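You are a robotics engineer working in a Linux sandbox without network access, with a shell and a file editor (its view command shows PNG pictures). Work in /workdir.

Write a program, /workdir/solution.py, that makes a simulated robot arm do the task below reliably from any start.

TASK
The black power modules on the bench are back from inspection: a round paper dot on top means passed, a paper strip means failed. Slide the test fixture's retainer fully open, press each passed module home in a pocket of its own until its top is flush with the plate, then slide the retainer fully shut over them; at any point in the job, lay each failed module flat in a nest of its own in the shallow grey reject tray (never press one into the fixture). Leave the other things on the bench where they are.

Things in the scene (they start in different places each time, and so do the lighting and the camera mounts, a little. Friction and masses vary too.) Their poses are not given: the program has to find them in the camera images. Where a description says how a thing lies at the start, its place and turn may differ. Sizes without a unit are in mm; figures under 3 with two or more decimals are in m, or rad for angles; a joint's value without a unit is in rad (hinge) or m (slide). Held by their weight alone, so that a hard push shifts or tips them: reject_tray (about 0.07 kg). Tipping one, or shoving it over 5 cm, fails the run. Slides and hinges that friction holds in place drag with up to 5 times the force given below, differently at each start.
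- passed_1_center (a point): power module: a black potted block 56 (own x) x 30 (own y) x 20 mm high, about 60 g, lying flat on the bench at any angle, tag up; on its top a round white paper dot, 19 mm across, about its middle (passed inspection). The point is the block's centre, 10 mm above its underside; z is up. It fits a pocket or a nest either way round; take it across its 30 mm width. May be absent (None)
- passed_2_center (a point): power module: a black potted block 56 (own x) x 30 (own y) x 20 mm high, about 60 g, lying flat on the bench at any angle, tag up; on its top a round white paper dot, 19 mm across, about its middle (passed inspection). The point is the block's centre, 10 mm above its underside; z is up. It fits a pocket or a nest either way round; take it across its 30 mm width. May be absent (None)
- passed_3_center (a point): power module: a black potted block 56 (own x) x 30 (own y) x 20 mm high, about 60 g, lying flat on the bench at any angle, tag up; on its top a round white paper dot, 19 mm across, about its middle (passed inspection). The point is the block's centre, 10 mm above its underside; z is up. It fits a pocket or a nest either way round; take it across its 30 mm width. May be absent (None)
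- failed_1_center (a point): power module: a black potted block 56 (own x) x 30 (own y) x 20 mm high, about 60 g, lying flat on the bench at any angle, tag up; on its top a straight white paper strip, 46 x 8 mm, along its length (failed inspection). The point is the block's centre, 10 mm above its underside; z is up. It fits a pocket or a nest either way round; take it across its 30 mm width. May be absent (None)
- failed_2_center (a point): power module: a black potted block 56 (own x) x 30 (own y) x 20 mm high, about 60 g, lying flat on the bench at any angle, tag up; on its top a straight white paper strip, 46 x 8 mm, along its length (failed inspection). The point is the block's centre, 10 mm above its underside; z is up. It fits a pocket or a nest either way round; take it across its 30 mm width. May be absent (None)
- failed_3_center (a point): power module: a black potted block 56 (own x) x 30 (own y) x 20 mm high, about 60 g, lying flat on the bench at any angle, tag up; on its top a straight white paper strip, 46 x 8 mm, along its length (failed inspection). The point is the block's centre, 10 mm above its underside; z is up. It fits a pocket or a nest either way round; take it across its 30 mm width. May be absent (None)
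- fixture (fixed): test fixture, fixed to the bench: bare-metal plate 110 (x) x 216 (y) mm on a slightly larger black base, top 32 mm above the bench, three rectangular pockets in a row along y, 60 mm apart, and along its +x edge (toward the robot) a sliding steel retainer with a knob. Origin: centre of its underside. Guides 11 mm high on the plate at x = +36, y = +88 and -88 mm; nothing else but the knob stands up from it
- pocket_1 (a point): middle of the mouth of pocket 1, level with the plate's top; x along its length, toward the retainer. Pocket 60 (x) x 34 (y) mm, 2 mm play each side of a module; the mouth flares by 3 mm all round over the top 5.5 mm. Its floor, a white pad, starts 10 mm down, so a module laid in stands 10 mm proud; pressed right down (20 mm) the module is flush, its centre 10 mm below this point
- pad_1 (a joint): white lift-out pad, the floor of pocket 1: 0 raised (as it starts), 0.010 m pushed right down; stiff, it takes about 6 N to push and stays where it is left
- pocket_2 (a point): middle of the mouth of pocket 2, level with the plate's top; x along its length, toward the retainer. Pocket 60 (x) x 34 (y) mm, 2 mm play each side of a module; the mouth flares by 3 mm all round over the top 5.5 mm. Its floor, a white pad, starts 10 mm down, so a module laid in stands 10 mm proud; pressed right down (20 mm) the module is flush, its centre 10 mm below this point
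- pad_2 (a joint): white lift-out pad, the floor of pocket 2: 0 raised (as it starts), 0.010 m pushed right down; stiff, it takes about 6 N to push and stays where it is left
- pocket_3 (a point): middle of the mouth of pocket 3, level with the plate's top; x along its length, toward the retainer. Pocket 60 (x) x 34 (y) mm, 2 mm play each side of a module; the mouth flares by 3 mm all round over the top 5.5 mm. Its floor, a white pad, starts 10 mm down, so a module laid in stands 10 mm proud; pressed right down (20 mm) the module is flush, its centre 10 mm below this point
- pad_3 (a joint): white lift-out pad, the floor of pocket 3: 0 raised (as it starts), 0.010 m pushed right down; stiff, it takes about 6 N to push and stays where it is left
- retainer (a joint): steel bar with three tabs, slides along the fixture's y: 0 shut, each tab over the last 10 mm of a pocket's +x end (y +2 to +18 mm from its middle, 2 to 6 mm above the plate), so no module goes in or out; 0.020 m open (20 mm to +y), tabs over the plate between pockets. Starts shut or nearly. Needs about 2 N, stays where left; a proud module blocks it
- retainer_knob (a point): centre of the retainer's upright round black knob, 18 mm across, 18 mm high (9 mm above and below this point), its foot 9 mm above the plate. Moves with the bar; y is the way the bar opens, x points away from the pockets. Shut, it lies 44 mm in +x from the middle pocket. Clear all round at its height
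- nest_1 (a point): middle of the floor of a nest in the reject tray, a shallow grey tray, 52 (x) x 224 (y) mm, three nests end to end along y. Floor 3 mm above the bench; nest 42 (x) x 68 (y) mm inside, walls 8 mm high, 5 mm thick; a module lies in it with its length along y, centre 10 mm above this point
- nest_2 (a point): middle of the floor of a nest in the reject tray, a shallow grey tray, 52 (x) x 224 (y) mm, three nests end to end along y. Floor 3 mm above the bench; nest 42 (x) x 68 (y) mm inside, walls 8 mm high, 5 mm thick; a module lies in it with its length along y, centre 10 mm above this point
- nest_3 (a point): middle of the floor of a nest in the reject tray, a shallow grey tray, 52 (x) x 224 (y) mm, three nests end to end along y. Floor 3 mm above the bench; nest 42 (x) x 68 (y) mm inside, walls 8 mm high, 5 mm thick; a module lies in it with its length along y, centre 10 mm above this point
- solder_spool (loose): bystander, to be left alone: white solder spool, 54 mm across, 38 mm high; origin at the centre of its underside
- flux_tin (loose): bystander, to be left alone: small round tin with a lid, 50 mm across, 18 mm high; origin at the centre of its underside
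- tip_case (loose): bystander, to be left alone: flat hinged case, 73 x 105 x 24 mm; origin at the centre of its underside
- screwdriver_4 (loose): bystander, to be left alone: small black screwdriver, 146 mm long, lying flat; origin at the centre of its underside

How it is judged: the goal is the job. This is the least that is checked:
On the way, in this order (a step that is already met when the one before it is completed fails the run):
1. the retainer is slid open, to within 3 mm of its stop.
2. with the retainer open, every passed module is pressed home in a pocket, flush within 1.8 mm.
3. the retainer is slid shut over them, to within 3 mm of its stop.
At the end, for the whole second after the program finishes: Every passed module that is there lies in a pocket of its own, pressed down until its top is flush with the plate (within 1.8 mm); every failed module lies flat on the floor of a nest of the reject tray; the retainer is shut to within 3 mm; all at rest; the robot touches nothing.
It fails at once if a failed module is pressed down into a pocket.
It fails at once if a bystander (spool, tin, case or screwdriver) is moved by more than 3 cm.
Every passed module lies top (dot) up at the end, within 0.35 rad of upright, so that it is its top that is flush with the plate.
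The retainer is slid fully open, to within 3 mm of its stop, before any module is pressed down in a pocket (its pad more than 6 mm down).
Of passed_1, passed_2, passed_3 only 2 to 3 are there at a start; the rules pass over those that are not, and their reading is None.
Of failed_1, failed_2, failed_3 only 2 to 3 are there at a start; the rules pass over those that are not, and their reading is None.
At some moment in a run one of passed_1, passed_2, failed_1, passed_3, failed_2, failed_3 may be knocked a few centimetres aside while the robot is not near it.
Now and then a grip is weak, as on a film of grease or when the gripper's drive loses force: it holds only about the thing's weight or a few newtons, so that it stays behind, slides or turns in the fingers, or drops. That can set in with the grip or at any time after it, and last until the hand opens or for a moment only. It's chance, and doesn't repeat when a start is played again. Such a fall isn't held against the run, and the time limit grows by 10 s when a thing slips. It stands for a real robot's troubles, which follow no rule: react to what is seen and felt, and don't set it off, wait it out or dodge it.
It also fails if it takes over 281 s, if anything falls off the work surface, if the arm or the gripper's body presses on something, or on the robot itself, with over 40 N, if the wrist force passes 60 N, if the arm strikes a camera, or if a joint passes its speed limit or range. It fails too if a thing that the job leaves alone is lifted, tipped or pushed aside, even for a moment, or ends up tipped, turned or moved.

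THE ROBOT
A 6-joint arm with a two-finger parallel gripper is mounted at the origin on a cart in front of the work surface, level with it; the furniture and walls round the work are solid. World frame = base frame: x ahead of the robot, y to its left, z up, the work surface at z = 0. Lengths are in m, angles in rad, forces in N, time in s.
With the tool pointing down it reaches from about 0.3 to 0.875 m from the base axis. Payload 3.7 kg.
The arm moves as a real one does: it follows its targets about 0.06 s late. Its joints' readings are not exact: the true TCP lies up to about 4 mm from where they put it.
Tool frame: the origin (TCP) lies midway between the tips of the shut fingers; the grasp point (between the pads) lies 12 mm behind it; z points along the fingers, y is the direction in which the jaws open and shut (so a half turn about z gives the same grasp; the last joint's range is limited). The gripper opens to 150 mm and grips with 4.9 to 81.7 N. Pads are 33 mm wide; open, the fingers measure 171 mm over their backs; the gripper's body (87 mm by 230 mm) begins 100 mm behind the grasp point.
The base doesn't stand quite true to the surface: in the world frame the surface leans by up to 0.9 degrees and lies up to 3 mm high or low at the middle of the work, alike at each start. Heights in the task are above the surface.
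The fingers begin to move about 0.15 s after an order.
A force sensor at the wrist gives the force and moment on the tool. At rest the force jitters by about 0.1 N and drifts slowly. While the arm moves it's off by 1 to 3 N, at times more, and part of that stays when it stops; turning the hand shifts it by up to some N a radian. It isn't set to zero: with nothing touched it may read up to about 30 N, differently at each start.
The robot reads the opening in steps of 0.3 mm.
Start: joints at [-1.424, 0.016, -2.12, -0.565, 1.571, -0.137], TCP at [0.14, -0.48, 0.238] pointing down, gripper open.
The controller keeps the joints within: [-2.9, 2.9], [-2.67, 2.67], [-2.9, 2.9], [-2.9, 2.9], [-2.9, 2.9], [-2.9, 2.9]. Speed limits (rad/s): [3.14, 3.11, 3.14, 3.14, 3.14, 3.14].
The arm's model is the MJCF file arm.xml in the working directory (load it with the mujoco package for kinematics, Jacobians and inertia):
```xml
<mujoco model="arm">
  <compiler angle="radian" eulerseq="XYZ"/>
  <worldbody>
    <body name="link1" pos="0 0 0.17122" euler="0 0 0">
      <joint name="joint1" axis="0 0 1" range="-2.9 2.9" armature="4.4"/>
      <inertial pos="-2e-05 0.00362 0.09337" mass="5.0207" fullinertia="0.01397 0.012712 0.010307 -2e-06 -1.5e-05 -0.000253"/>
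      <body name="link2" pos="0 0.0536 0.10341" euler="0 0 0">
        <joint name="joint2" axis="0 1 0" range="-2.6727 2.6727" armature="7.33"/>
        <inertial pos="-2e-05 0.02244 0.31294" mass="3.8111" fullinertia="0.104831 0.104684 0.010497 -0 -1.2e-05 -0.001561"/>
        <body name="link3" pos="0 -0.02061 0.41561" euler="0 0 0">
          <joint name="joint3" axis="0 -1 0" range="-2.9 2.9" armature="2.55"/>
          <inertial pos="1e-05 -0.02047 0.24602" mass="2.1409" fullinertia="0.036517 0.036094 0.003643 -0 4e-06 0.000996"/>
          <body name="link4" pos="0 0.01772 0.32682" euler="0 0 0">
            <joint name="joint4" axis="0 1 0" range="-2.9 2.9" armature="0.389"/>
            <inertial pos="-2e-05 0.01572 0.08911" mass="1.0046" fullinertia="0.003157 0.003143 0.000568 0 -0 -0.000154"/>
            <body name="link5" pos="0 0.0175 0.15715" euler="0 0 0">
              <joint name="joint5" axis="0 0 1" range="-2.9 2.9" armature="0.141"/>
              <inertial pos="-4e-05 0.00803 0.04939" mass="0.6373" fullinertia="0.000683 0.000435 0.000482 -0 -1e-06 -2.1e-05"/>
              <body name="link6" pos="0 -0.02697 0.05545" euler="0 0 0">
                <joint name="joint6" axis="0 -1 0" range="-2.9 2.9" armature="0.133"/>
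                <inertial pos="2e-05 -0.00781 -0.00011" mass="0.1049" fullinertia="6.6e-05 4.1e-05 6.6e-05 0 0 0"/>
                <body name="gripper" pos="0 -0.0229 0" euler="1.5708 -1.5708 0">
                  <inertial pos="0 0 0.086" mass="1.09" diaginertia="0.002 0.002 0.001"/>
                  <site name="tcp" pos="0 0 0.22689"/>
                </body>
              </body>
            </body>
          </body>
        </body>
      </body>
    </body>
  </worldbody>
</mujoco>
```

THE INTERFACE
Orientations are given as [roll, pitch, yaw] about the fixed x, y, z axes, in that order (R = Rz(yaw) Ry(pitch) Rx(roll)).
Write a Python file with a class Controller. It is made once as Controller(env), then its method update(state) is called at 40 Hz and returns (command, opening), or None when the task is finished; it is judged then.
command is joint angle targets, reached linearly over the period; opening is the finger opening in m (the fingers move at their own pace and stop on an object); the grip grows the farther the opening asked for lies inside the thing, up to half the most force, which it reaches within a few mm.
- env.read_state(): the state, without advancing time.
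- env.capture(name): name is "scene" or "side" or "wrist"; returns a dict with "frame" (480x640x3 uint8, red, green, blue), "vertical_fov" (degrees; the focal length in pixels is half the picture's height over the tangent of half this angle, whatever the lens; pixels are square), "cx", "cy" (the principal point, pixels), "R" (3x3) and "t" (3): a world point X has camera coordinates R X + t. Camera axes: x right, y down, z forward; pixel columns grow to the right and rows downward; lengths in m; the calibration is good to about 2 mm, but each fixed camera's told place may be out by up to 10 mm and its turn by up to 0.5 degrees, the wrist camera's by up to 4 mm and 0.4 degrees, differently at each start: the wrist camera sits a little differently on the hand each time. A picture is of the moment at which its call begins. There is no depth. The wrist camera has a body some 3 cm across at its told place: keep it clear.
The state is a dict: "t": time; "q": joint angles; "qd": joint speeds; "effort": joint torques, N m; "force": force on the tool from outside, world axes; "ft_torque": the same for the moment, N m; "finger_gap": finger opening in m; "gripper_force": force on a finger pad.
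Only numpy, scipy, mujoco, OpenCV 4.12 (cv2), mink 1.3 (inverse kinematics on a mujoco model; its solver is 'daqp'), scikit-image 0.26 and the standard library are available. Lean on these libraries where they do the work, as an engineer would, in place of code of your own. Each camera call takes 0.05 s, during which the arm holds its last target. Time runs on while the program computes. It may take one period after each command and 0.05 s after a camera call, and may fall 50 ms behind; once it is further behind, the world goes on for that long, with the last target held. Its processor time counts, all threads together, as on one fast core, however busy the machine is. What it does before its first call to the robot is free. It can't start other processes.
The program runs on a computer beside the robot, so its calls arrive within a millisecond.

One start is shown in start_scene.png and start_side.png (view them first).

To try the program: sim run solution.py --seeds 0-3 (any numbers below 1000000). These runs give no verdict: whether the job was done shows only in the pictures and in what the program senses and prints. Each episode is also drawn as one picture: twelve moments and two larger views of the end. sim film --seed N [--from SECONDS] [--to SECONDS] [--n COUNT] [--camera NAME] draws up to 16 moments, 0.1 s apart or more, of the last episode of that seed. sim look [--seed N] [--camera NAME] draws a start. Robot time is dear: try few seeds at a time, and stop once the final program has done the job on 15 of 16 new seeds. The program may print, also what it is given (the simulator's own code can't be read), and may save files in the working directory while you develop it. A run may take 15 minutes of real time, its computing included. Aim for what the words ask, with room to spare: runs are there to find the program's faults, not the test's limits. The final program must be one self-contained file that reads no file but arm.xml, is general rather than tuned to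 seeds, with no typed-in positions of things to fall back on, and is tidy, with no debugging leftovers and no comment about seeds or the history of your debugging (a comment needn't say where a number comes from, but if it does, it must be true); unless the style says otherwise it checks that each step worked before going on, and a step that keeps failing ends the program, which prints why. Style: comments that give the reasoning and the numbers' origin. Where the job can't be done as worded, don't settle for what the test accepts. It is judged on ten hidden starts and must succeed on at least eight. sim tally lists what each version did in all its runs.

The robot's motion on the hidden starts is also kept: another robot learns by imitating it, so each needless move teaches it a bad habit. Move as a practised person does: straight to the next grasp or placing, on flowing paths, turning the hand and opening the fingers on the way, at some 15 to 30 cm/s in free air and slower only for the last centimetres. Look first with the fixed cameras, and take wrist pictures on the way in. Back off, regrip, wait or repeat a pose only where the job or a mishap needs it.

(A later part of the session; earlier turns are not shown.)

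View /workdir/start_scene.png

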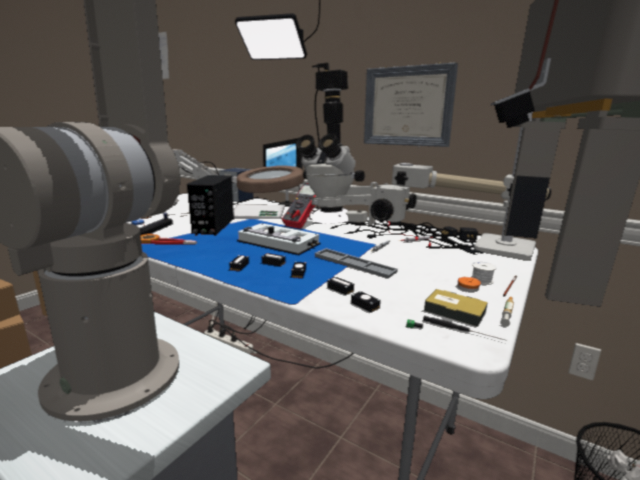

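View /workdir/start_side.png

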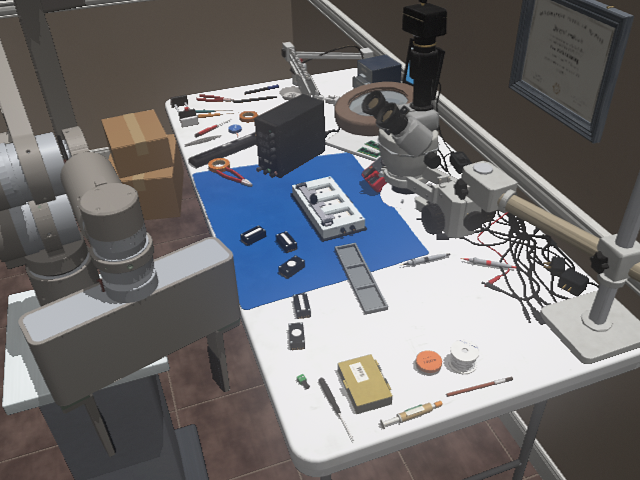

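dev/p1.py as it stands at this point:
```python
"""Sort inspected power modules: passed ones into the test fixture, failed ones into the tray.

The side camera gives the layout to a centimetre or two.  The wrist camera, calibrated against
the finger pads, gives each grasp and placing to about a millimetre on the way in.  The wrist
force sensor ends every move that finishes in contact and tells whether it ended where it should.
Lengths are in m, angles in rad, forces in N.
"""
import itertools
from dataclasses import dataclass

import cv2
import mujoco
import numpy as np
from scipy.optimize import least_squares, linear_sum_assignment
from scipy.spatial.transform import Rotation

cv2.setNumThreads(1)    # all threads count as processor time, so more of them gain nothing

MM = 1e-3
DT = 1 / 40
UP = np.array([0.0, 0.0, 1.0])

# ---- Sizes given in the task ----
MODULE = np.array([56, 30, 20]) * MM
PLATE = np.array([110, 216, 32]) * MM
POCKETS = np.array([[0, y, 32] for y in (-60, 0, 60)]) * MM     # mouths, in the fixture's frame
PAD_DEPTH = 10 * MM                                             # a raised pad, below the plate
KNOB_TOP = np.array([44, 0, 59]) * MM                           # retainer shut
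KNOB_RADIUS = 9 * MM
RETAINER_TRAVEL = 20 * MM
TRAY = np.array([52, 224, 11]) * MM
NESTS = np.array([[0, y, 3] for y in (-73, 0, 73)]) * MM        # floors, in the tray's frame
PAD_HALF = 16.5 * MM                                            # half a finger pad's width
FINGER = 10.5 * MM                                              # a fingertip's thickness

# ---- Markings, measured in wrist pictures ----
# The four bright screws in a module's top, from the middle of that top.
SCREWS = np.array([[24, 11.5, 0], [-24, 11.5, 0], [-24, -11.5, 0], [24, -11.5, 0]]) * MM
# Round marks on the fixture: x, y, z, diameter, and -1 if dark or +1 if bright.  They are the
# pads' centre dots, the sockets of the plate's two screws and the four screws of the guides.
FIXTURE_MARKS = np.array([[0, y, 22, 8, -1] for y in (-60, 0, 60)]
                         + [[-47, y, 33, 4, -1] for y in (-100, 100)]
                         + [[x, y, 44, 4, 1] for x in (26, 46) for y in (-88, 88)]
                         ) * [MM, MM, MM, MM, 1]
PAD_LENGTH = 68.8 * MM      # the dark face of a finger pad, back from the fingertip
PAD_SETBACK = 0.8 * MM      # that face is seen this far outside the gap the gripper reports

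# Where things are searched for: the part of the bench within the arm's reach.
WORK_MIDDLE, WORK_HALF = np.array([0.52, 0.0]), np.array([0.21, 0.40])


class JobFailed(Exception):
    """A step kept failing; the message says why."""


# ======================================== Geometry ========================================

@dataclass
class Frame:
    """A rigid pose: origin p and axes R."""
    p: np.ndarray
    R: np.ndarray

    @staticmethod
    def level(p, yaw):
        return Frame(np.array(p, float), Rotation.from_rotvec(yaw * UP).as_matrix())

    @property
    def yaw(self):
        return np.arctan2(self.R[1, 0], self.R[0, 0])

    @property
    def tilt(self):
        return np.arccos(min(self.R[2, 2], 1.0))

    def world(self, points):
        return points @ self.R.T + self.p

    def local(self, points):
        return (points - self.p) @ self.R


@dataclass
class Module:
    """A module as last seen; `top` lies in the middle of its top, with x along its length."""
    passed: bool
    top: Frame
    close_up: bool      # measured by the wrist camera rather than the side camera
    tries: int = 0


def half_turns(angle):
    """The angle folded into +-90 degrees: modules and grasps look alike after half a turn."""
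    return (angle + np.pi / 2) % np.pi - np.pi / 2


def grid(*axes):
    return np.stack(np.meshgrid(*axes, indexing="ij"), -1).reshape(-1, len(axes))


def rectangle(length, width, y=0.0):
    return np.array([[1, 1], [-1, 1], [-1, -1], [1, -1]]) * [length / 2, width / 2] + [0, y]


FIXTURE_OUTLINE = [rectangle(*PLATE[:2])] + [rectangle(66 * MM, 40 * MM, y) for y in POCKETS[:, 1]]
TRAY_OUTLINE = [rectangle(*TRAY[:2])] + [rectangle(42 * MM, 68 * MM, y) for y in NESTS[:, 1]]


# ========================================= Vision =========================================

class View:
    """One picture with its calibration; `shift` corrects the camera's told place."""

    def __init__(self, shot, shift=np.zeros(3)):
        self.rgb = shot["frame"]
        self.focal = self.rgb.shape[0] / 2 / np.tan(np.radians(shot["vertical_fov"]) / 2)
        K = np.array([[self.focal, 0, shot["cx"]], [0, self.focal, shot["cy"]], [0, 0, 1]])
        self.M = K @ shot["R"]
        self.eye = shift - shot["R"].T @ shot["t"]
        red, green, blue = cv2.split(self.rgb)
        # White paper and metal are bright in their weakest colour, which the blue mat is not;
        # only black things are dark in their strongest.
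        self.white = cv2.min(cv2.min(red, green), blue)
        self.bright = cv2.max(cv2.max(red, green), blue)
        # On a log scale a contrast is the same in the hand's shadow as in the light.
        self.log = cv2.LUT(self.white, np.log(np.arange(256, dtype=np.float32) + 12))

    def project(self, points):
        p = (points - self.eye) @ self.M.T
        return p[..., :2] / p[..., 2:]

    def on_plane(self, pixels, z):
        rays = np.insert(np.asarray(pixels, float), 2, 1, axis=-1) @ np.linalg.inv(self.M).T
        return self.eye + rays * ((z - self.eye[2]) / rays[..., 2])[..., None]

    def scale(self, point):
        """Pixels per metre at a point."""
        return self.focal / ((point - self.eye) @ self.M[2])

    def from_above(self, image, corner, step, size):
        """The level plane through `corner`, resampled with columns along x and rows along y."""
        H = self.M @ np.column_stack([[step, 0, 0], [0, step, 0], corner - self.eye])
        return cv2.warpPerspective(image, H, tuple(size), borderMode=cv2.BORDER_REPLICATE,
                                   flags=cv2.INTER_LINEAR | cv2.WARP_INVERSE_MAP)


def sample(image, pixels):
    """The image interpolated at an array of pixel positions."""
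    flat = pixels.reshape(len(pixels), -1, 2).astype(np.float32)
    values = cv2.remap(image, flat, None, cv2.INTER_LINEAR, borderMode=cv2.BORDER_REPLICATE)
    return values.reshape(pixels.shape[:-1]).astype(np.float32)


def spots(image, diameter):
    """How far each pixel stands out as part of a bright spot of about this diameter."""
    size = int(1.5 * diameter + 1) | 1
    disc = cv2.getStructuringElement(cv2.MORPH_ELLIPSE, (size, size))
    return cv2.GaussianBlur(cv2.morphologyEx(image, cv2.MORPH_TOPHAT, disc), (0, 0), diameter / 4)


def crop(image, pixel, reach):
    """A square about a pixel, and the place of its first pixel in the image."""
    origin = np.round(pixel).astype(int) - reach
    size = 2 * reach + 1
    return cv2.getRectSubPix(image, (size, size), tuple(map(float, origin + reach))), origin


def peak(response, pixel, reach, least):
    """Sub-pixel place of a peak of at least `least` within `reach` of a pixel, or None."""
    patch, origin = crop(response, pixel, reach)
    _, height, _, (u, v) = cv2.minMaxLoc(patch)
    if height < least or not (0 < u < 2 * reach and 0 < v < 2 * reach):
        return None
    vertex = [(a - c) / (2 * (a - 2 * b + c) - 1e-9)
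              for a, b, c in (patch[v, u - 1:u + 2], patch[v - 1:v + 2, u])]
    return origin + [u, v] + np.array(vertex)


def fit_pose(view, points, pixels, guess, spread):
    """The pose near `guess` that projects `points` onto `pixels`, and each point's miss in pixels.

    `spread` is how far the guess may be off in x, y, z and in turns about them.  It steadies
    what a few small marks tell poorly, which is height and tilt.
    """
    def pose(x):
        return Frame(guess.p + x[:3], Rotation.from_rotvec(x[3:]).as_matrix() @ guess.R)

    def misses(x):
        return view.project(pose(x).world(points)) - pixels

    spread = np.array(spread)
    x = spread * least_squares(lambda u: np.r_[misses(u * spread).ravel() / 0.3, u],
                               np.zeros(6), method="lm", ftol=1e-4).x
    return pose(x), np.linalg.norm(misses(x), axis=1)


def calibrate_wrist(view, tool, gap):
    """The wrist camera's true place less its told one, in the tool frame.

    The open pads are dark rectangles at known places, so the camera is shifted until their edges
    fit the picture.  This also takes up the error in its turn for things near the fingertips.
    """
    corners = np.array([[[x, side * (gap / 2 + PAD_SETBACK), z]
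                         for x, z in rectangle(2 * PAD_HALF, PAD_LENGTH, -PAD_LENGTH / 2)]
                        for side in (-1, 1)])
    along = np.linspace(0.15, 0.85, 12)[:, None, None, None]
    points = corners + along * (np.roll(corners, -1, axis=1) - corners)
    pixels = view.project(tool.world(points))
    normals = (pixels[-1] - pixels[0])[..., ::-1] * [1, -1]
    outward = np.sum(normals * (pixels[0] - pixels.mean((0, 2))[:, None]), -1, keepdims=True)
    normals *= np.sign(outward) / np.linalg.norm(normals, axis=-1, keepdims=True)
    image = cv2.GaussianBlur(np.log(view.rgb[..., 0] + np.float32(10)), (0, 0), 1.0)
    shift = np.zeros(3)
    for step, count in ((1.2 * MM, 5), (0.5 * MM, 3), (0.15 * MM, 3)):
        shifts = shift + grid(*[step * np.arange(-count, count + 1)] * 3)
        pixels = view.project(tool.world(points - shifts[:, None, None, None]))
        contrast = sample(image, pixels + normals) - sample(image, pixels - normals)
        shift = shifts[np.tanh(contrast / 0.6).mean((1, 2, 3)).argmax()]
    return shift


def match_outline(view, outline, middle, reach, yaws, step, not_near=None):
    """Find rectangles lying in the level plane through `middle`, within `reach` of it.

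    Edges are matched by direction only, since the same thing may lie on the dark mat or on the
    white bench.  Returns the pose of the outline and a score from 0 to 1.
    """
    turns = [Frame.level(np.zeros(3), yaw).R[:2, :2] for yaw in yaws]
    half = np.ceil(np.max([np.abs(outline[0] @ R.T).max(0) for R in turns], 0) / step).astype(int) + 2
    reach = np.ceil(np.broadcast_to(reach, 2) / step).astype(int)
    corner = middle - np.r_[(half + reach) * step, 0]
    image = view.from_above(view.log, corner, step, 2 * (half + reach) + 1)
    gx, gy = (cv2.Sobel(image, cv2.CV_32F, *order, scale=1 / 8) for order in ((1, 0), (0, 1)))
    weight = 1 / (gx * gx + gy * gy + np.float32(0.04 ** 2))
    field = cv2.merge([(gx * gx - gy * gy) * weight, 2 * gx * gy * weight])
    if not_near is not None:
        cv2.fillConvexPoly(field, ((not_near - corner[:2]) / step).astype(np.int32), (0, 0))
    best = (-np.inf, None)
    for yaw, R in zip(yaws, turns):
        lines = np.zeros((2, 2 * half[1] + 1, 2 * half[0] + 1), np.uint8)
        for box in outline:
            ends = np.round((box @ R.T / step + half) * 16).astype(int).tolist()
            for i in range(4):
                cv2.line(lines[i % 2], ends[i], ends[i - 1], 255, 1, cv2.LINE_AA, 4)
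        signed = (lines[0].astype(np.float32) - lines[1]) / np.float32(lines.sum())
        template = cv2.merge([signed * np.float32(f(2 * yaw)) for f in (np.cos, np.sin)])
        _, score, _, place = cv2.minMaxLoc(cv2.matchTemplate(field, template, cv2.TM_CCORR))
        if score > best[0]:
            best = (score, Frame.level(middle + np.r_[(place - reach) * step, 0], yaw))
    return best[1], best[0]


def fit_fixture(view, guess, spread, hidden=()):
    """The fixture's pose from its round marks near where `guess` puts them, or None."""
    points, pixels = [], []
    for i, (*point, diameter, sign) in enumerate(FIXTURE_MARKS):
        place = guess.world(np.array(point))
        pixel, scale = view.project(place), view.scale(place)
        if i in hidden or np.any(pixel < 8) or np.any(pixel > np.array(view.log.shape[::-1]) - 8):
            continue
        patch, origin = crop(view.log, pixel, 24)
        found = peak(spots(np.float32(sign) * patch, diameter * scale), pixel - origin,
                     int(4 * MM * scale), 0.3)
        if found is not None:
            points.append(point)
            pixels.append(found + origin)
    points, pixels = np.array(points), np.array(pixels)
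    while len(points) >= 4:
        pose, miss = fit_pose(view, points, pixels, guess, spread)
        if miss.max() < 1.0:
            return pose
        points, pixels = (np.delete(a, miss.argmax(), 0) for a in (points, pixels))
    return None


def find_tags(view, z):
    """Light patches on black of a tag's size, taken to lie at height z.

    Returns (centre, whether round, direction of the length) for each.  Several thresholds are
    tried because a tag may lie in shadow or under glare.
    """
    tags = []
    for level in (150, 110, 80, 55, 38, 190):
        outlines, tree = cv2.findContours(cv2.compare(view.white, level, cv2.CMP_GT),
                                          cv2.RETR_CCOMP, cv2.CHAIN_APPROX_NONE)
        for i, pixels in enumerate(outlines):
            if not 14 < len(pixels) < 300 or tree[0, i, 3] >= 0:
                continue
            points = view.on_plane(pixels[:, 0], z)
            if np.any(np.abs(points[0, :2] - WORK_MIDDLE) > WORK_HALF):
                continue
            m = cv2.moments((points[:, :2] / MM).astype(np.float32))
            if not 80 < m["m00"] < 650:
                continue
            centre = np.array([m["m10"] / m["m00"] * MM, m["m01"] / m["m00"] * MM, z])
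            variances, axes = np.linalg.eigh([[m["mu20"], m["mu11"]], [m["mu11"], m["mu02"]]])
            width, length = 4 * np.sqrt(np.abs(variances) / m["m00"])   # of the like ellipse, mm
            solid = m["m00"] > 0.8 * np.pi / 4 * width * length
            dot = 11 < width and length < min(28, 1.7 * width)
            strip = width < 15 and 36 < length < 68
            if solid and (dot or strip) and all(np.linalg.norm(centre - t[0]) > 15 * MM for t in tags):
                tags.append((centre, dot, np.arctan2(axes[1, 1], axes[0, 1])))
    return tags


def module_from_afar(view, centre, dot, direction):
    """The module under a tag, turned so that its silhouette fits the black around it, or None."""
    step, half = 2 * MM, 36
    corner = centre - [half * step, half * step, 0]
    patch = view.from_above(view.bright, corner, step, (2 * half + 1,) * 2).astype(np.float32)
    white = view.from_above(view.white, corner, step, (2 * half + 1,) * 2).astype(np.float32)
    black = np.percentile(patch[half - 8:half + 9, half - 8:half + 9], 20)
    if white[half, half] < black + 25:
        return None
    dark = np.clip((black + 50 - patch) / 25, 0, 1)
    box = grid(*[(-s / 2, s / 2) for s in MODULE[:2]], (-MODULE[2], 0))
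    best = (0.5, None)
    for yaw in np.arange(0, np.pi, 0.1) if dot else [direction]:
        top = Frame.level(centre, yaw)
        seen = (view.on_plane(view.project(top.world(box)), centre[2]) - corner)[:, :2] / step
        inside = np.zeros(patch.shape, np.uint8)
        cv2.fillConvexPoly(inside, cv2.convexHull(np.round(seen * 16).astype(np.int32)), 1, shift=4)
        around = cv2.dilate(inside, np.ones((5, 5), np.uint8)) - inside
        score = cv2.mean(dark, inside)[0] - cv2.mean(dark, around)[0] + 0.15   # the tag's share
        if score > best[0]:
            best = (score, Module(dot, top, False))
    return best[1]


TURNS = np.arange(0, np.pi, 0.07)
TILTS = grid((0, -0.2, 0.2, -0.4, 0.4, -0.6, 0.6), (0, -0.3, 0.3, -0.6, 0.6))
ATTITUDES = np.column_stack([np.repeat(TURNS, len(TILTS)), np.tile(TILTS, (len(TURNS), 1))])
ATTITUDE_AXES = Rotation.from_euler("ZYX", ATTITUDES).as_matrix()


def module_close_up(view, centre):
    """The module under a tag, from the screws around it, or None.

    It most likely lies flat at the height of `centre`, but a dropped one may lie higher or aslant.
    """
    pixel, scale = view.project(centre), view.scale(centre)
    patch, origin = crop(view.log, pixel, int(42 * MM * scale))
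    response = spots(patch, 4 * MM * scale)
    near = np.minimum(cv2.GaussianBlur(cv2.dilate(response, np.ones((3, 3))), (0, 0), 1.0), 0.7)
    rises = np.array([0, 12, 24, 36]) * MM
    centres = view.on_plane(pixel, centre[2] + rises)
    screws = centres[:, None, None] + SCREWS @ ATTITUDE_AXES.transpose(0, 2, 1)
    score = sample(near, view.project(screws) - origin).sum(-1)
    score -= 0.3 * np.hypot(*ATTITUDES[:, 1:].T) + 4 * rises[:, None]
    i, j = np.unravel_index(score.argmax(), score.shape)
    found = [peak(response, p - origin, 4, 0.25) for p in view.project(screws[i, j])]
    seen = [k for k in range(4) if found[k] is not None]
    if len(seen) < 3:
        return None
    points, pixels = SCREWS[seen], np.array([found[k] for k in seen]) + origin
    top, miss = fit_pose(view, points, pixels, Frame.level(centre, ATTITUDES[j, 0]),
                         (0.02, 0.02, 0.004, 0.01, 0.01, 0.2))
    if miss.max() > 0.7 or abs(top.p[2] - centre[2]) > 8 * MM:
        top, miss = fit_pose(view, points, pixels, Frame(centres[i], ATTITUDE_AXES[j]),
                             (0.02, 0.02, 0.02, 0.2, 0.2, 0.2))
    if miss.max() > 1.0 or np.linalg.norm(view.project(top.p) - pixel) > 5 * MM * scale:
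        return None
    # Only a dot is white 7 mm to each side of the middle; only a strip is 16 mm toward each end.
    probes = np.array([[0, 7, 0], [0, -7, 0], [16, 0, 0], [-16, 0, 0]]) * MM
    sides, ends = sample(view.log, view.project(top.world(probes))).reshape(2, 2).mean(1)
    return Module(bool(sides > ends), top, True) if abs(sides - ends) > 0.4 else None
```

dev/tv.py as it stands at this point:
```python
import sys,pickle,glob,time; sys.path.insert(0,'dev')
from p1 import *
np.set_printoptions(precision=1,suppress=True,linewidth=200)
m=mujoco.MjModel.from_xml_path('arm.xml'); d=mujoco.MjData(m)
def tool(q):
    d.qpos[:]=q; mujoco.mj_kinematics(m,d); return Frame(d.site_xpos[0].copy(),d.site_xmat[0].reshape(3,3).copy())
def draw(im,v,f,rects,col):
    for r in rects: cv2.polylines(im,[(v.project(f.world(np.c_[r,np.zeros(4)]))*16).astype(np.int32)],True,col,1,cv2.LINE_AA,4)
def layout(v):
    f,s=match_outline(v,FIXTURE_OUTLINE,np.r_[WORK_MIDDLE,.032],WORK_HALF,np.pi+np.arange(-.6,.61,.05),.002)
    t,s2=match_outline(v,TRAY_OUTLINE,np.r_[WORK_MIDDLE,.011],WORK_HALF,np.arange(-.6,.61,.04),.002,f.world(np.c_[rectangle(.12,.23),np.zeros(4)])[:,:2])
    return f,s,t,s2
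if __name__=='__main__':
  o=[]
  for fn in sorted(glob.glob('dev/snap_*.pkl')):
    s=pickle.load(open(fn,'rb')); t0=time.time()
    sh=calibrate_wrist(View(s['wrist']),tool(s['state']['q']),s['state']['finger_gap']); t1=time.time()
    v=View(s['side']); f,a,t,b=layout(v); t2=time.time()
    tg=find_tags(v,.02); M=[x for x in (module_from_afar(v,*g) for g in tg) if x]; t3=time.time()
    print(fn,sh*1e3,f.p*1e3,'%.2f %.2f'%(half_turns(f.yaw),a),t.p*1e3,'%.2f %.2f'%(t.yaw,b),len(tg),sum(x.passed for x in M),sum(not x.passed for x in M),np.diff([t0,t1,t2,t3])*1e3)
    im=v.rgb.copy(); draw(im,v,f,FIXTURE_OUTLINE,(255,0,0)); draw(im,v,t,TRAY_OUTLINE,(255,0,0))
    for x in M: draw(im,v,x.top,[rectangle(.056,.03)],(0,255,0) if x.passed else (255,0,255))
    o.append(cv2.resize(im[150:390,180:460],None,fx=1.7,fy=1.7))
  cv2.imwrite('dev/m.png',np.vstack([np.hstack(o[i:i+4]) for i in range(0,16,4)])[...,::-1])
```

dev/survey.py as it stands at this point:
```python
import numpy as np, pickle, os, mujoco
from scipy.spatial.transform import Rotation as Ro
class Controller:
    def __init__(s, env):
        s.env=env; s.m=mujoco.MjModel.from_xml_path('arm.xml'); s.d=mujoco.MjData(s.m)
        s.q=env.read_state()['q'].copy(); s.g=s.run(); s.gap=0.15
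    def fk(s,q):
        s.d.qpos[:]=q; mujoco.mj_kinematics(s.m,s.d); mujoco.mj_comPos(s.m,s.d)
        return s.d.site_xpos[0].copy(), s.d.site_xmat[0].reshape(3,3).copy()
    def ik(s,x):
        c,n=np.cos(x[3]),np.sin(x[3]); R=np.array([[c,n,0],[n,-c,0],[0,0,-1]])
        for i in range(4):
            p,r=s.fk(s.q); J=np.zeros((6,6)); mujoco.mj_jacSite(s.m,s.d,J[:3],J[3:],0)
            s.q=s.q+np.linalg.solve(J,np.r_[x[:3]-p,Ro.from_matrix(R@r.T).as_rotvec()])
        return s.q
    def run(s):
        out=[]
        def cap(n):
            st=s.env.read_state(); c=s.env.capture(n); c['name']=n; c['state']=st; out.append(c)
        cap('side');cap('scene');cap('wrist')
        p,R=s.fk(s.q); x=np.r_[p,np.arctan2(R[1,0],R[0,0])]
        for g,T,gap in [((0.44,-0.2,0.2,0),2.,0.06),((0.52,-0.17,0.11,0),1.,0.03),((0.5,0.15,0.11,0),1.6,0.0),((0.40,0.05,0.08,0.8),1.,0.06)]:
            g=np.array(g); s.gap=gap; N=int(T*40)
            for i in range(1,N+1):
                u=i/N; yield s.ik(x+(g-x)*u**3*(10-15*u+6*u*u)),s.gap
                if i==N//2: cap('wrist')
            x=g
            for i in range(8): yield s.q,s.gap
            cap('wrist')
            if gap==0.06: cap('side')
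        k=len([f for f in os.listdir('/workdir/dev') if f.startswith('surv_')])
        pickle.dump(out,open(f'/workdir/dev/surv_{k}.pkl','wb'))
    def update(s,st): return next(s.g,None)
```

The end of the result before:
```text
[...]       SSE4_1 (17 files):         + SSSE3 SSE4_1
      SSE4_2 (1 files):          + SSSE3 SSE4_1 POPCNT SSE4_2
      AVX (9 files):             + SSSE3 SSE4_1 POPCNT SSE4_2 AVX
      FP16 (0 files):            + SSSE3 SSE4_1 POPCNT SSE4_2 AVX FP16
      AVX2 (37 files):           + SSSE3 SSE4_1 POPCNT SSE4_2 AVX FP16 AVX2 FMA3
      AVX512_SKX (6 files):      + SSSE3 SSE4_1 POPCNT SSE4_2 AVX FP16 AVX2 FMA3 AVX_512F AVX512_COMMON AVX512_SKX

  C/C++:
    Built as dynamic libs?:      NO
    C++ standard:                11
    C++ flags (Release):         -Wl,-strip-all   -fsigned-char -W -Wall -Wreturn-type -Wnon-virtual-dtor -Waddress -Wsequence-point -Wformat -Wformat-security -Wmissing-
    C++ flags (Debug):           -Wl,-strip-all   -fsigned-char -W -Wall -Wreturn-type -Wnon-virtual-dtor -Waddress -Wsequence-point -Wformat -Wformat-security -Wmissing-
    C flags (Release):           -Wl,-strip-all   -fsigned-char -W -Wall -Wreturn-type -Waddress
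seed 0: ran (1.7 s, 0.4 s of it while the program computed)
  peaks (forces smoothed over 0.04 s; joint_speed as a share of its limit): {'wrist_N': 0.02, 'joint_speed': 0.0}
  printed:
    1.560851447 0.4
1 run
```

```bash
cd /workdir; python - <<'E'
s=open('dev/p1.py').read()
i=s.index("    turns = [Frame.level"); j=s.index("def fit_fixture")
s=s[:i]+'''    points, signs = [], []
    for box in outline:
        for i in range(4):
            count = int(np.linalg.norm(box[i] - box[i - 1]) / (6 * MM))
            points.extend(np.linspace(box[i], box[i - 1], count + 2)[1:-1])
            signs.extend([(-1) ** i] * count)      # +1 for the sides that face along x
    signs = np.float32(signs) / len(signs)
    turned = np.array(points) @ Rotation.from_rotvec(np.outer(yaws, UP)).as_matrix()[:, :2, :2].mT
    cells = np.round(turned / step).astype(int)
    half = np.abs(cells).max((0, 1))
    reach = np.ceil(np.broadcast_to(reach, 2) / step).astype(int)
    corner = middle - np.r_[(half + reach) * step, 0]
    image = view.from_above(view.log, corner, step, 2 * (half + reach) + 1)
    gx, gy = (cv2.Sobel(image, cv2.CV_32F, *order, scale=1 / 8) for order in ((1, 0), (0, 1)))
    weight = 1 / (gx * gx + gy * gy + np.float32(0.04 ** 2))
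    if not_near is not None:
        cv2.fillConvexPoly(weight, ((not_near - corner[:2]) / step).astype(np.int32), 0)
    cos, sin = (gx * gx - gy * gy) * weight, 2 * gx * gy * weight      # of twice the edge's angle
    best = (-np.inf, None)
    for yaw, places in zip(yaws, cells + half):
        agreement = cos * np.float32(np.cos(2 * yaw)) + sin * np.float32(np.sin(2 * yaw))
        scores = np.zeros(2 * reach[::-1] + 1, np.float32)
        for (u, v), sign in zip(places.tolist(), signs):
            scores += sign * agreement[v:v + scores.shape[0], u:u + scores.shape[1]]
        _, score, _, place = cv2.minMaxLoc(scores)
        if score > best[0]:
            best = (score, Frame.level(middle + np.r_[(place - reach) * step, 0], yaw))
    return best[1], best[0]


'''+s[j:]
s=s.replace('''        self.eye = shift''','''        self.M_inverse = np.linalg.inv(self.M)
        self.eye = shift''')
s=s.replace("np.insert(np.asarray(pixels, float), 2, 1, axis=-1) @ np.linalg.inv(self.M).T","pixels @ self.M_inverse[:, :2].T + self.M_inverse[:, 2]")
s=s.replace('''    tags = []
    for level in (150, 110, 80, 55, 38, 190):
        outlines, tree = cv2.findContours(cv2.compare(view.white, level, cv2.CMP_GT),
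                                          cv2.RETR_CCOMP, cv2.CHAIN_APPROX_NONE)
''','''    work = view.project(np.c_[WORK_MIDDLE + rectangle(*2 * WORK_HALF), np.full(4, z)])
    (u0, v0), (u1, v1) = np.clip([work.min(0), work.max(0)], 0, view.white.shape[::-1]).astype(int)
    if u1 - u0 < 8 or v1 - v0 < 8:
        return []
    image = cv2.GaussianBlur(view.white[v0:v1, u0:u1], (3, 3), 0.6)
    tags = []
    for level in (150, 110, 80, 55, 38, 190):
        outlines, tree = cv2.findContours(cv2.threshold(image, level, 1, cv2.THRESH_BINARY)[1],
                                          cv2.RETR_CCOMP, cv2.CHAIN_APPROX_NONE, offset=(u0, v0))
''')
open('dev/p1.py','w').write(s)
s=open('dev/tv.py').read()
s=s.replace(".61,.05),.002",".61,.06),.003").replace(".61,.04),.002",".61,.05),.003")
open('dev/tv.py','w').write(s)
E
python dev/tv.py; cat > dev/tw.py <<'E'
import sys; sys.path.insert(0,'dev')
from tv import *
for k in (0,1):
    A=pickle.load(open(f'dev/surv_{k}.pkl','rb'))
    f0,_,t0,_=layout(View(A[0])); sh=calibrate_wrist(View(A[2]),tool(A[2]['state']['q']),A[2]['state']['finger_gap'])
    print('side',f0.p*1e3,round(f0.yaw,3),t0.p*1e3,t0.yaw,sh*1e3)
    for c in A[3:]:
        if c['name']!='wrist': continue
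        v=View(c,tool(c['state']['q']).R@sh); T=[time.time()]
        f,s=match_outline(v,FIXTURE_OUTLINE,f0.p,.03,f0.yaw+np.arange(-.08,.081,.02),.0015); T+=[time.time()]
        g=fit_fixture(v,f,(.005,.005,.005,.012,.012,.03)); T+=[time.time()]
        t,s2=match_outline(v,TRAY_OUTLINE,t0.p,.03,t0.yaw+np.arange(-.06,.061,.015),.001); T+=[time.time()]
        tg=find_tags(v,.02); T+=[time.time()]
        M=[module_close_up(v,x[0]) for x in tg]; T+=[time.time()]
        print('qd %.1f'%abs(c['state']['qd']).max(),'fix',f.p*1e3,'%.2f'%s,g and (g.p*1e3,round(g.yaw,3),g.R[:2,2]*1e3),'tray',t.p*1e3,'%.3f %.2f'%(t.yaw,s2),np.diff(T)*1e3,len(tg))
        print('      ',*['%s%s %.2f %.2f;'%('P' if x.passed else 'F',x.top.p*1e3,half_turns(x.top.yaw),x.top.tilt) for x in sorted([x for x in M if x],key=lambda x:x.top.p[1])])
        if g and s>.4:
            from scipy.ndimage import center_of_mass
            o=[]
            for *p,dm,sg in FIXTURE_MARKS:
                w=g.world(np.array(p)); px=v.project(w); sc=v.scale(w); pt,og=crop(v.log,px,24); q=peak(spots(np.float32(sg)*pt,dm*sc),px-og,4,.3)
                o.append(np.full(2,np.nan) if q is None else (g.local(v.on_plane(q+og,w[2]))-p)[:2]*1e3)
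            print('       res',*o)
E
python dev/tw.py
```

```text
dev/snap_0.pkl [0.4 2.  1.6] [ 574. -165.   32.] 0.18 0.59 [631. 144.  11.] -0.05 0.75 6 2 3 [ 73.4 405.5  52. ]
dev/snap_1.pkl [ 0.8 -1.6  2. ] [601. 201.  32.] -0.18 0.58 [592. -90.  11.] 0.15 0.83 5 2 3 [ 76.2 457.2  46.3]
dev/snap_15945.pkl [-4.2 -1.5 -0.7] [ 565. -138.   32.] -0.12 0.55 [595. 219.  11.] -0.25 0.72 4 2 2 [ 75.6 409.4  45. ]
dev/snap_18245.pkl [-0.9 -1.7  3.8] [655. 198.  32.] -0.06 0.57 [646. -87.  11.] -0.10 0.80 4 2 2 [ 75.5 354.4  53.4]
dev/snap_38608.pkl [-2.  -0.7 -2. ] [592. 174.  32.] -0.18 0.59 [ 577. -102.   11.] -0.20 0.73 5 2 3 [ 71.5 376.9  39.2]
dev/snap_40503.pkl [ 1.7 -1.9 -0.7] [598. 204.  32.] -0.18 0.56 [ 589. -141.   11.] -0.20 0.71 6 3 2 [ 76.  325.3  43.3]
dev/snap_42958.pkl [ 1.1  2.  -1.1] [595. 198.  32.] -0.12 0.51 [568. -93.  11.] 0.20 0.74 4 2 2 [ 74.  353.7  40.6]
dev/snap_43018.pkl [ 1.6 -1.2  0.4] [577. 126.  32.] -0.18 0.61 [ 610. -171.   11.] -0.25 0.70 6 3 3 [ 76.1 426.2  56.3]
dev/snap_51792.pkl [-2.5  0.   3.4] [ 580. -138.   32.] -0.12 0.53 [532. 183.  11.] -0.20 0.68 5 2 3 [ 77.1 301.1  44.6]
dev/snap_60934.pkl [-1.3 -0.5  2.5] [ 538. -177.   32.] 0.06 0.55 [637. 117.  11.] -0.20 0.72 4 2 2 [ 74.2 386.5  49.5]
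dev/snap_62910.pkl [ 0.4 -1.2  1.6] [ 583. -144.   32.] 0.18 0.55 [655. 159.  11.] 0.15 0.77 5 3 2 [ 66.7 397.5  50.2]
dev/snap_66952.pkl [-1.7  3.2  3.4] [574. 171.  32.] -0.18 0.60 [ 613. -207.   11.] -0.10 0.84 4 2 2 [ 73.4 345.4  42.8]
dev/snap_67450.pkl [-1.6 -2.2  1.9] [ 601. -153.   32.] 0.12 0.56 [541. 126.  11.] 0.25 0.85 5 2 3 [ 64.8 347.2  41.9]
dev/snap_75812.pkl [-0.8  0.4  1.9] [526. -90.  32.] -0.12 0.59 [565. 177.  11.] 0.20 0.81 5 2 3 [ 70.5 335.5  39.5]
dev/snap_90251.pkl [-1.3 -2.8  2.5] [ 574. -108.   32.] -0.12 0.56 [556. 195.  11.] -0.30 0.78 6 3 2 [ 67.1 313.2  48.9]
dev/snap_91920.pkl [-0.4  0.7  1.7] [610. 189.  32.] 0.12 0.59 [ 589. -165.   11.] -0.10 0.79 5 3 2 [ 65.1 379.9  47.7]
side [601. 201.  32.] 2.962 [592. -90.  11.] 0.15000000000000072 [ 0.8 -1.6  2. ]
qd 0.8 fix [592. 213.  32.] 0.04 None tray [598. -90.  11.] 0.120 0.17 [29.1  0.9 34.2 27.1 15.1] 1
       F[ 479.4 -177.6   22. ] 0.64 0.01;
qd 0.0 fix [595.  175.5  32. ] 0.30 None tray [601. -85.  11.] 0.135 0.77 [28.4  0.5 30.9 36.1 35.2] 3
       P[450.7  24.7  23.2] 1.20 0.01; P[422.2 129.5  22.9] 0.29 0.00;
qd 0.6 fix [584.5 204.   32. ] 0.21 None tray [601. -85.  11.] 0.120 0.73 [41.4  0.4 35.  28.2 34.2] 3
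       F[ 480.1 -174.6   19.9] 0.64 0.00; P[450.8  25.5  21.6] 1.20 0.01;
qd 0.0 fix [625.  175.5  32. ] 0.13 None tray [602. -84.  11.] 0.135 0.75 [21.2  0.6 32.8 34.6 71.5] 4
       P[451.9  25.1  21.9] 1.20 0.01;
qd 0.7 fix [607.  202.5  32. ] 0.39 None tray [600. -83.  11.] 0.135 0.77 [26.6  2.9 28.8 28.6 44.8] 4
       P[422.3 132.   20.7] 0.29 0.01; F[487.3 184.6  20. ] -1.57 0.01;
qd 0.0 fix [605.5 202.5  32. ] 0.63 None tray [599. -80.  11.] 0.120 0.62 [27.   5.2 26.3 58.5 61.8] 4
       P[449.2  29.7  19.9] 1.21 0.01; F[486.1 186.7  19.2] -1.57 0.00; F[452.6 339.4  18. ] -0.90 0.00; P[467.3 372.2  39.1] -1.54 0.44;
qd 1.8 fix [607.  202.5  32. ] 0.49 None tray [598. -81.  11.] 0.135 0.54 [24.8  4.  28.8 38.9 64.5] 5
       F[ 477.6 -171.7   18. ] 0.63 0.00; P[448.5  28.9  19.8] 1.21 0.00; F[485.9 185.5  21. ] -1.56 0.00; F[452.1 338.4  18. ] -0.90 0.00;
qd 0.0 fix [598.  202.5  32. ] 0.16 None tray [594. -80.  11.] 0.135 0.54 [22.9  1.2 30.4 38.  84.2] 5
       P[ 479.6 -121.2   64.9] -1.28 0.81; P[450.2  26.9  13.2] 1.21 0.68; P[419.6 132.5  20.5] 0.29 0.00; F[484.8 183.9  21. ] -1.57 0.00;
side [577. 126.  32.] 2.962 [ 610. -171.   11.] -0.24999999999999967 [ 1.6 -1.2  0.3]
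qd 0.8 fix [571.  151.5  32. ] 0.04 None tray [ 599. -184.   11.] -0.280 0.51 [21.3  0.5 25.4 22.5 32.7] 3
       P[ 443.9 -208.3   19. ] -0.54 0.01; F[ 408.  -126.8   14.7] -1.14 0.01; F[431.2 -28.9  20.9] 0.60 0.01;
qd 0.0 fix [574.  106.5  32. ] 0.38 None tray [ 603. -179.   11.] -0.280 0.78 [20.6  2.4 23.2 28.5 59.8] 4
       P[ 444.6 -206.1   21.1] -0.55 0.00; F[ 408.5 -127.5   20. ] -1.15 0.00; F[433.1 -27.8  23. ] 0.59 0.00; P[438.3 131.8  20.2] -1.48 0.00;
qd 0.6 fix [574.  106.5  32. ] 0.39 None tray [ 604. -179.   11.] -0.280 0.80 [19.5  2.5 23.6 29.1 64.9] 7
       P[ 445.1 -205.4   18.6] -0.54 0.00; F[434.2 -26.8  21.6] 0.60 0.01;
qd 0.0 fix [574. 108.  32.] 0.34 None tray [ 604. -180.   11.] -0.280 0.78 [22.   2.8 23.8 35.3 18.6] 2
       F[433.9 -25.7  20.7] 0.60 0.01;
qd 0.7 fix [571.  109.5  32. ] 0.67 None tray [ 602. -175.   11.] -0.280 0.80 [20.9  3.4 22.9 31.2 50.7] 4
       P[ 441.7 -202.8   17. ] -0.56 0.02; P[ 406.3 -122.3   18.3] -1.33 0.75; P[437.5 136.5  19.6] -1.48 0.01; F[400.  232.8  17.4] -0.17 0.01;
qd 0.0 fix [568. 111.  32.] 0.74 None tray [ 609. -172.   11.] -0.190 0.27 [21.3  5.7 23.  24.3 31.7] 4
       F[ 404.6 -122.6   19.3] -1.14 0.01;
qd 1.8 fix [565. 111.  32.] 0.68 None tray [ 600. -170.   11.] -0.265 0.29 [22.2  6.3 23.2 40.3 79.5] 6
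       P[424.9 -97.1  54.2] 0.89 0.87; F[428.8 -23.6  19. ] 0.60 0.01; P[435.1 136.5  21.7] -1.47 0.00; F[397.1 231.5  18.7] -0.16 0.01; P[378.7 302.6  28.9] -0.26 0.06;
qd 0.0 fix [566.5 109.5  32. ] 0.45 None tray [ 597. -171.   11.] -0.280 0.23 [20.6  3.9 24.4 41.2 39.5] 4
       P[434.8 135.8  21.8] -1.48 0.00; F[398.2 230.9  20.2] -0.17 0.00;
```

```bash
cd /workdir; python - <<'E'
s=open('dev/p1.py').read()
s=s.replace("POCKETS = np.array([[0, y, 32] for y in (-60, 0, 60)]) * MM     # mouths, in the fixture's frame","POCKETS = np.array([[-8, y, 32] for y in (-60, 0, 60)]) * MM    # mouths, in the fixture's frame")
s=s.replace("np.array([44, 0, 59])","np.array([36, 0, 59])").replace("[[0, y, 22, 8, -1]","[[-8, y, 22, 8, -1]")
s=s.replace("def rectangle(length, width, y=0.0):","def rectangle(length, width, middle=(0, 0)):").replace("+ [0, y]\n","+ middle\n")
s=s.replace("rectangle(66 * MM, 40 * MM, y) for y in POCKETS[:, 1]","rectangle(66 * MM, 40 * MM, p[:2]) for p in POCKETS").replace("rectangle(42 * MM, 68 * MM, y) for y in NESTS[:, 1]","rectangle(42 * MM, 68 * MM, p[:2]) for p in NESTS").replace("PAD_LENGTH, -PAD_LENGTH / 2)","PAD_LENGTH, (0, -PAD_LENGTH / 2))")
open('dev/p1.py','w').write(s)
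E
sed -i 's/g=fit_fixture(v,f,/g=fit_fixture(v,Frame(f.p-[0,0,.032],f.R),/' dev/tw.py; python dev/tw.py | grep -v '^       [PF]' | cut -c1-230; python dev/tv.py | cut -c1-110
```

```text
side [598. 201.  32.] 2.962 [592. -90.  11.] 0.15000000000000072 [ 0.8 -1.6  2. ]
qd 0.8 fix [602.5 229.5  32. ] 0.04 None tray [598. -90.  11.] 0.120 0.17 [15.3  0.4 19.9 19.7 14.6] 1
qd 0.0 fix [593.5 175.5  32. ] 0.32 None tray [601. -85.  11.] 0.135 0.77 [14.9  1.4 32.8 25.7 25.2] 3
qd 0.6 fix [593.5 175.5  32. ] 0.23 None tray [601. -85.  11.] 0.120 0.73 [20.8  0.7 20.7 17.  25. ] 3
qd 0.0 fix [625.  175.5  32. ] 0.13 None tray [602. -84.  11.] 0.135 0.75 [13.8  0.3 16.  20.1 34.9] 4
qd 0.7 fix [607. 201.  32.] 0.47 (array([606.7, 200.2,   0.2]), np.float64(2.947), array([-0.2, 15. ])) tray [600. -83.  11.] 0.135 0.77 [18.9 13.2 19.4 17.5 28.1] 4
       res [nan nan] [-0.1  0.2] [ 0.2 -0.3] [nan nan] [-0.1  0. ] [nan nan] [0.1 0.1] [nan nan] [nan nan]
qd 0.0 fix [605.5 202.5  32. ] 0.77 (array([606.2, 202.5,  -3.9]), np.float64(2.943), array([-10.4,  33. ])) tray [599. -80.  11.] 0.120 0.62 [15.4  9.1 15.5 36.3 34.6] 4
       res [-0.1 -0.2] [-0.   0.2] [0.4 0. ] [-2.   0.1] [-0.4 -0.1] [-0.   0.2] [ 0.2 -0.1] [nan nan] [nan nan]
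qd 1.8 fix [605.5 202.5  32. ] 0.53 (array([605.8, 201.8,  -3.4]), np.float64(2.941), array([-12. ,  32.6])) tray [598. -81.  11.] 0.135 0.54 [15.   5.3 16.9 21.6 99.3] 5
       res [nan nan] [-0.2  0.2] [ 0.2 -0. ] [nan nan] [-0.2 -0.1] [nan nan] [ 0.2 -0.1] [-1.2  0. ] [nan nan]
qd 0.0 fix [593.5 202.5  32. ] 0.16 None tray [594. -80.  11.] 0.135 0.54 [24.4  1.  32.5 33.9 46.2] 5
side [574. 126.  32.] 2.962 [ 610. -171.   11.] -0.24999999999999967 [ 1.6 -1.2  0.3]
qd 0.8 fix [556.  139.5  32. ] 0.03 None tray [ 599. -184.   11.] -0.280 0.51 [13.8  0.3 17.1 15.3 22.7] 3
qd 0.0 fix [569.5 106.5  32. ] 0.46 (array([569.3, 105.3,   0.2]), np.float64(2.971), array([-1.9, 19. ])) tray [ 603. -179.   11.] -0.280 0.78 [14.5  5.  17.3 19.9 31.6] 4
       res [nan nan] [-0.1  0.3] [ 0.2 -0.4] [nan nan] [-0.2  0.1] [nan nan] [0.2 0.1] [nan nan] [nan nan]
qd 0.6 fix [572.5 106.5  32. ] 0.44 None tray [ 604. -179.   11.] -0.280 0.80 [14.5  1.6 16.4 20.3 45.2] 7
qd 0.0 fix [568. 108.  32.] 0.41 None tray [ 604. -180.   11.] -0.280 0.78 [23.7  1.8 24.  25.5 12.4] 2
qd 0.7 fix [566.5 109.5  32. ] 0.76 (array([568.3, 110.4,  -2.7]), np.float64(2.971), array([-2.7, 32.3])) tray [ 602. -175.   11.] -0.280 0.80 [14.3 18.8 17.2 22.4 34.1] 4
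       res [-0.  -0.4] [ 0.2 -0. ] [ 0.4 -0.2] [-1.6 -0.2] [-0.4  0.2] [-0.2  0.4] [ 0. -0.] [nan nan] [nan nan]
qd 0.0 fix [566.5 111.   32. ] 0.83 (array([566.4, 110.6,  -4.2]), np.float64(2.958), array([-16.9, -15.1])) tray [ 609. -172.   11.] -0.190 0.27 [15.6  8.5 17.7 18.2 22.1] 4
       res [0.4 0.1] [ 0.1 -0.2] [-0.3  0.3] [-0.4  0.1] [nan nan] [0.2 0.1] [ 0.  -0.3] [nan nan] [nan nan]
qd 1.8 fix [565. 111.  32.] 0.79 (array([566.1, 109.5,  -5.3]), np.float64(2.968), array([-11. ,  17.2])) tray [ 600. -170.   11.] -0.265 0.29 [14.5  8.3 16.5 27.6 50.2] 6
       res [ 0.1 -0. ] [-0.1  0.2] [-0.2  0.2] [nan nan] [-1.7 -0.1] [ 0.5 -0.1] [ 0.1 -0.2] [-0.5 -0. ] [nan nan]
qd 0.0 fix [566.5 109.5  32. ] 0.52 (array([568.2, 108.7,  -4.8]), np.float64(2.97), array([-31.,  24.])) tray [ 597. -171.   11.] -0.280 0.23 [15.2  5.3 17.3 28.9 27.6] 4
       res [nan nan] [-0.1  0.1] [0.3 0.1] [nan nan] [-0.3 -0.1] [nan nan] [ 0.5 -0.1] [nan nan] [-0.4 -0.1]
dev/snap_0.pkl [0.4 2.  1.6] [ 577. -165.   32.] 0.18 0.64 [631. 144.  11.] -0.05 0.75 6 2 3 [ 57.6 284.4  38.
dev/snap_1.pkl [ 0.8 -1.6  2. ] [598. 201.  32.] -0.18 0.72 [592. -90.  11.] 0.15 0.83 5 2 3 [ 65.4 311.7  44.
dev/snap_15945.pkl [-4.2 -1.5 -0.7] [ 568. -138.   32.] -0.06 0.62 [595. 219.  11.] -0.25 0.72 4 2 2 [ 46.3 24
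dev/snap_18245.pkl [-0.9 -1.7  3.8] [655. 198.  32.] -0.06 0.65 [646. -87.  11.] -0.10 0.80 4 2 2 [ 48.  265.6
dev/snap_38608.pkl [-2.  -0.7 -2. ] [589. 174.  32.] -0.18 0.69 [ 577. -102.   11.] -0.20 0.73 5 2 3 [ 70.2 26
dev/snap_40503.pkl [ 1.7 -1.9 -0.7] [598. 204.  32.] -0.18 0.68 [ 589. -141.   11.] -0.20 0.71 6 3 2 [ 46.2 32
dev/snap_42958.pkl [ 1.1  2.  -1.1] [592. 198.  32.] -0.12 0.60 [568. -93.  11.] 0.20 0.74 4 2 2 [ 48.3 245.6 
dev/snap_43018.pkl [ 1.6 -1.2  0.4] [574. 126.  32.] -0.18 0.70 [ 610. -171.   11.] -0.25 0.70 6 3 3 [ 68.4 33
dev/snap_51792.pkl [-2.5  0.   3.4] [ 583. -138.   32.] -0.12 0.62 [532. 183.  11.] -0.20 0.68 5 2 3 [ 56.9 31
dev/snap_60934.pkl [-1.3 -0.5  2.5] [ 535. -177.   32.] 0.06 0.64 [637. 117.  11.] -0.20 0.72 4 2 2 [ 65.6 337
dev/snap_62910.pkl [ 0.4 -1.2  1.6] [ 580. -144.   32.] 0.18 0.61 [655. 159.  11.] 0.15 0.77 5 3 2 [ 92.5 326.
dev/snap_66952.pkl [-1.7  3.2  3.4] [571. 171.  32.] -0.18 0.69 [ 613. -207.   11.] -0.10 0.84 4 2 2 [ 55.5 27
dev/snap_67450.pkl [-1.6 -2.2  1.9] [ 601. -153.   32.] 0.12 0.63 [541. 126.  11.] 0.25 0.85 5 2 3 [ 57.2 275.
dev/snap_75812.pkl [-0.8  0.4  1.9] [526. -90.  32.] -0.12 0.73 [565. 177.  11.] 0.20 0.81 5 2 3 [ 54.3 276.  
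dev/snap_90251.pkl [-1.3 -2.8  2.5] [ 574. -108.   32.] -0.12 0.65 [556. 195.  11.] -0.30 0.78 6 3 2 [ 56.9 27
dev/snap_91920.pkl [-0.4  0.7  1.7] [607. 186.  32.] 0.12 0.70 [ 589. -165.   11.] -0.10 0.79 5 3 2 [ 57.2 280
```

```bash
cd /workdir; cat > dev/ba.py <<'E'
import sys; sys.path.insert(0,'dev')
import p1
from tv import *
np.set_printoptions(precision=3)
obs=[]; objs=[]; cams=[]
orig=p1.fit_pose; last={}
def spy(view,points,pixels,guess,spread):
    if 'first' not in last: last['first']=(points.copy(),pixels.copy())
    return orig(view,points,pixels,guess,spread)
p1.fit_pose=spy
for k in (0,1):
    A=pickle.load(open(f'dev/surv_{k}.pkl','rb'))
    f0,_,t0,_=layout(View(A[0])); sh=calibrate_wrist(View(A[2]),tool(A[2]['state']['q']),A[2]['state']['finger_gap'])
    def add(kind,fr):
        pts,px=last['first']
        for i,(kk,kd,f) in enumerate(objs):
            if kk==k and kd==kind and np.linalg.norm(f.p-fr.p)<.02: break
        else: objs.append((k,kind,fr)); i=len(objs)-1
        if (objs[i][2].R[:,0]@fr.R[:,0])<0: pts=pts*[-1,-1,1]
        obs.append((k,i,c,sh,pts,px))
    for c in A[3:]:
        if c['name']!='wrist': continue
        v=View(c,tool(c['state']['q']).R@sh)
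        f,s=match_outline(v,FIXTURE_OUTLINE,f0.p,.03,f0.yaw+np.arange(-.08,.081,.02),.0015)
        last.clear(); g=fit_fixture(v,Frame(f.p-[0,0,.032],f.R),(.005,.005,.005,.012,.012,.03))
        if g: add('f',g)
        for x in find_tags(v,.02):
            last.clear(); M=module_close_up(v,x[0])
            if M and M.top.tilt<.05: add('m',M.top)
def res(x,use):
    r=[]; k1,k2,df=x[:3]*use; sx,sy=x[3:5]; fm=x[5:11]; bench=x[11:14]; mount=x[14:26].reshape(2,6); P=x[26:].reshape(-1,3)
    n=np.r_[-bench[1:]*1e-3,1]; Rb=Rotation.align_vectors([n],[UP])[0].as_matrix()
    for k,i,c,sh,pts,px in obs:
        _,kind,f=objs[i]; pts=pts.copy()
        if kind=='m': pts=pts+np.sign(pts)*[sx,sy,0]*MM+[0,0,.0205]
        else:
            a=pts[:,0]<-.04; b=pts[:,0]>.02; sg=np.sign(pts[:,1])
            pts[a,0]+=fm[0]*MM; pts[a,1]+=fm[1]*MM*sg[a]; pts[b,0]+=fm[2]*MM*np.sign(pts[b,0]-.036)+fm[3]*MM; pts[b,2]+=fm[4]*MM; pts[a,2]+=fm[5]*MM
        xy=f.p[:2]+P[i,:2]*MM; W=pts@(Rb@Frame.level([0,0,0],f.yaw+P[i,2]*.01).R).T+np.r_[xy,(bench[0]+(xy-[.52,0])@bench[1:])*MM]
        T=tool(c['state']['q']); eye=-c['R'].T@c['t']+T.R@(sh+mount[k,:3]*MM)
        C=(W-eye)@(Rotation.from_rotvec(mount[k,3:]*1e-3).as_matrix()@c['R']).T; u=C[:,:2]/C[:,2:]; r2=(u*u).sum(1,keepdims=True)
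        F=240/np.tan(np.radians(c['vertical_fov'])/2)*(1+df)
        r.append((u*(1+k1*r2+k2*r2*r2)*F+[c['cx'],c['cy']]-px).ravel())
    return np.r_[np.concatenate(r),(mount/[1,1,1,4,4,4]).ravel()*.2,fm*.05]
for use in ([0,0,0],[1,0,0],[1,1,1]):
    s=least_squares(res,np.zeros(26+3*len(objs)),args=(np.array(use),),loss='soft_l1',f_scale=.4,max_nfev=25); x=s.x
    print(use,'rms',np.sqrt(np.mean(s.fun**2)),np.median(abs(s.fun)),'k',x[:3],'screw',x[3:5],'fm',x[5:11],'bench',x[11:14],'mount',x[14:26])
E
python dev/ba.py
```

```text
[0, 0, 0] rms 0.4939190740514846 0.19381370161107725 k [ 1.313 10.853 -1.634] screw [ 0.431 -0.015] fm [-1.36  -0.321 -0.235  0.218 -1.414  0.189] bench [-3.981  2.712  0.181] mount [-0.209 -0.461 -0.486 -2.583 -5.41   5.057  1.158 -0.756  0.149  1.01  -1.004 11.995]
[1, 0, 0] rms 0.4931099340739061 0.19786914400194178 k [-0.002 62.438 34.396] screw [ 0.438 -0.009] fm [-1.365 -0.312 -0.225  0.221 -1.524  0.212] bench [-3.681  3.174 -0.022] mount [-0.251 -0.499 -0.461 -2.63  -5.704  4.963  0.962 -0.927  0.128  0.617 -1.571 12.159]
[1, 1, 1] rms 0.49271340547673187 0.19620326687811485 k [-0.001 -0.001 -0.003] screw [ 0.434 -0.01 ] fm [-1.351 -0.304 -0.222  0.248 -1.554  0.189] bench [-3.022  2.49  -0.332] mount [-0.387 -0.535 -0.469 -2.639 -5.983  4.928  0.771 -0.993  0.141  0.611 -1.954 12.112]
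```

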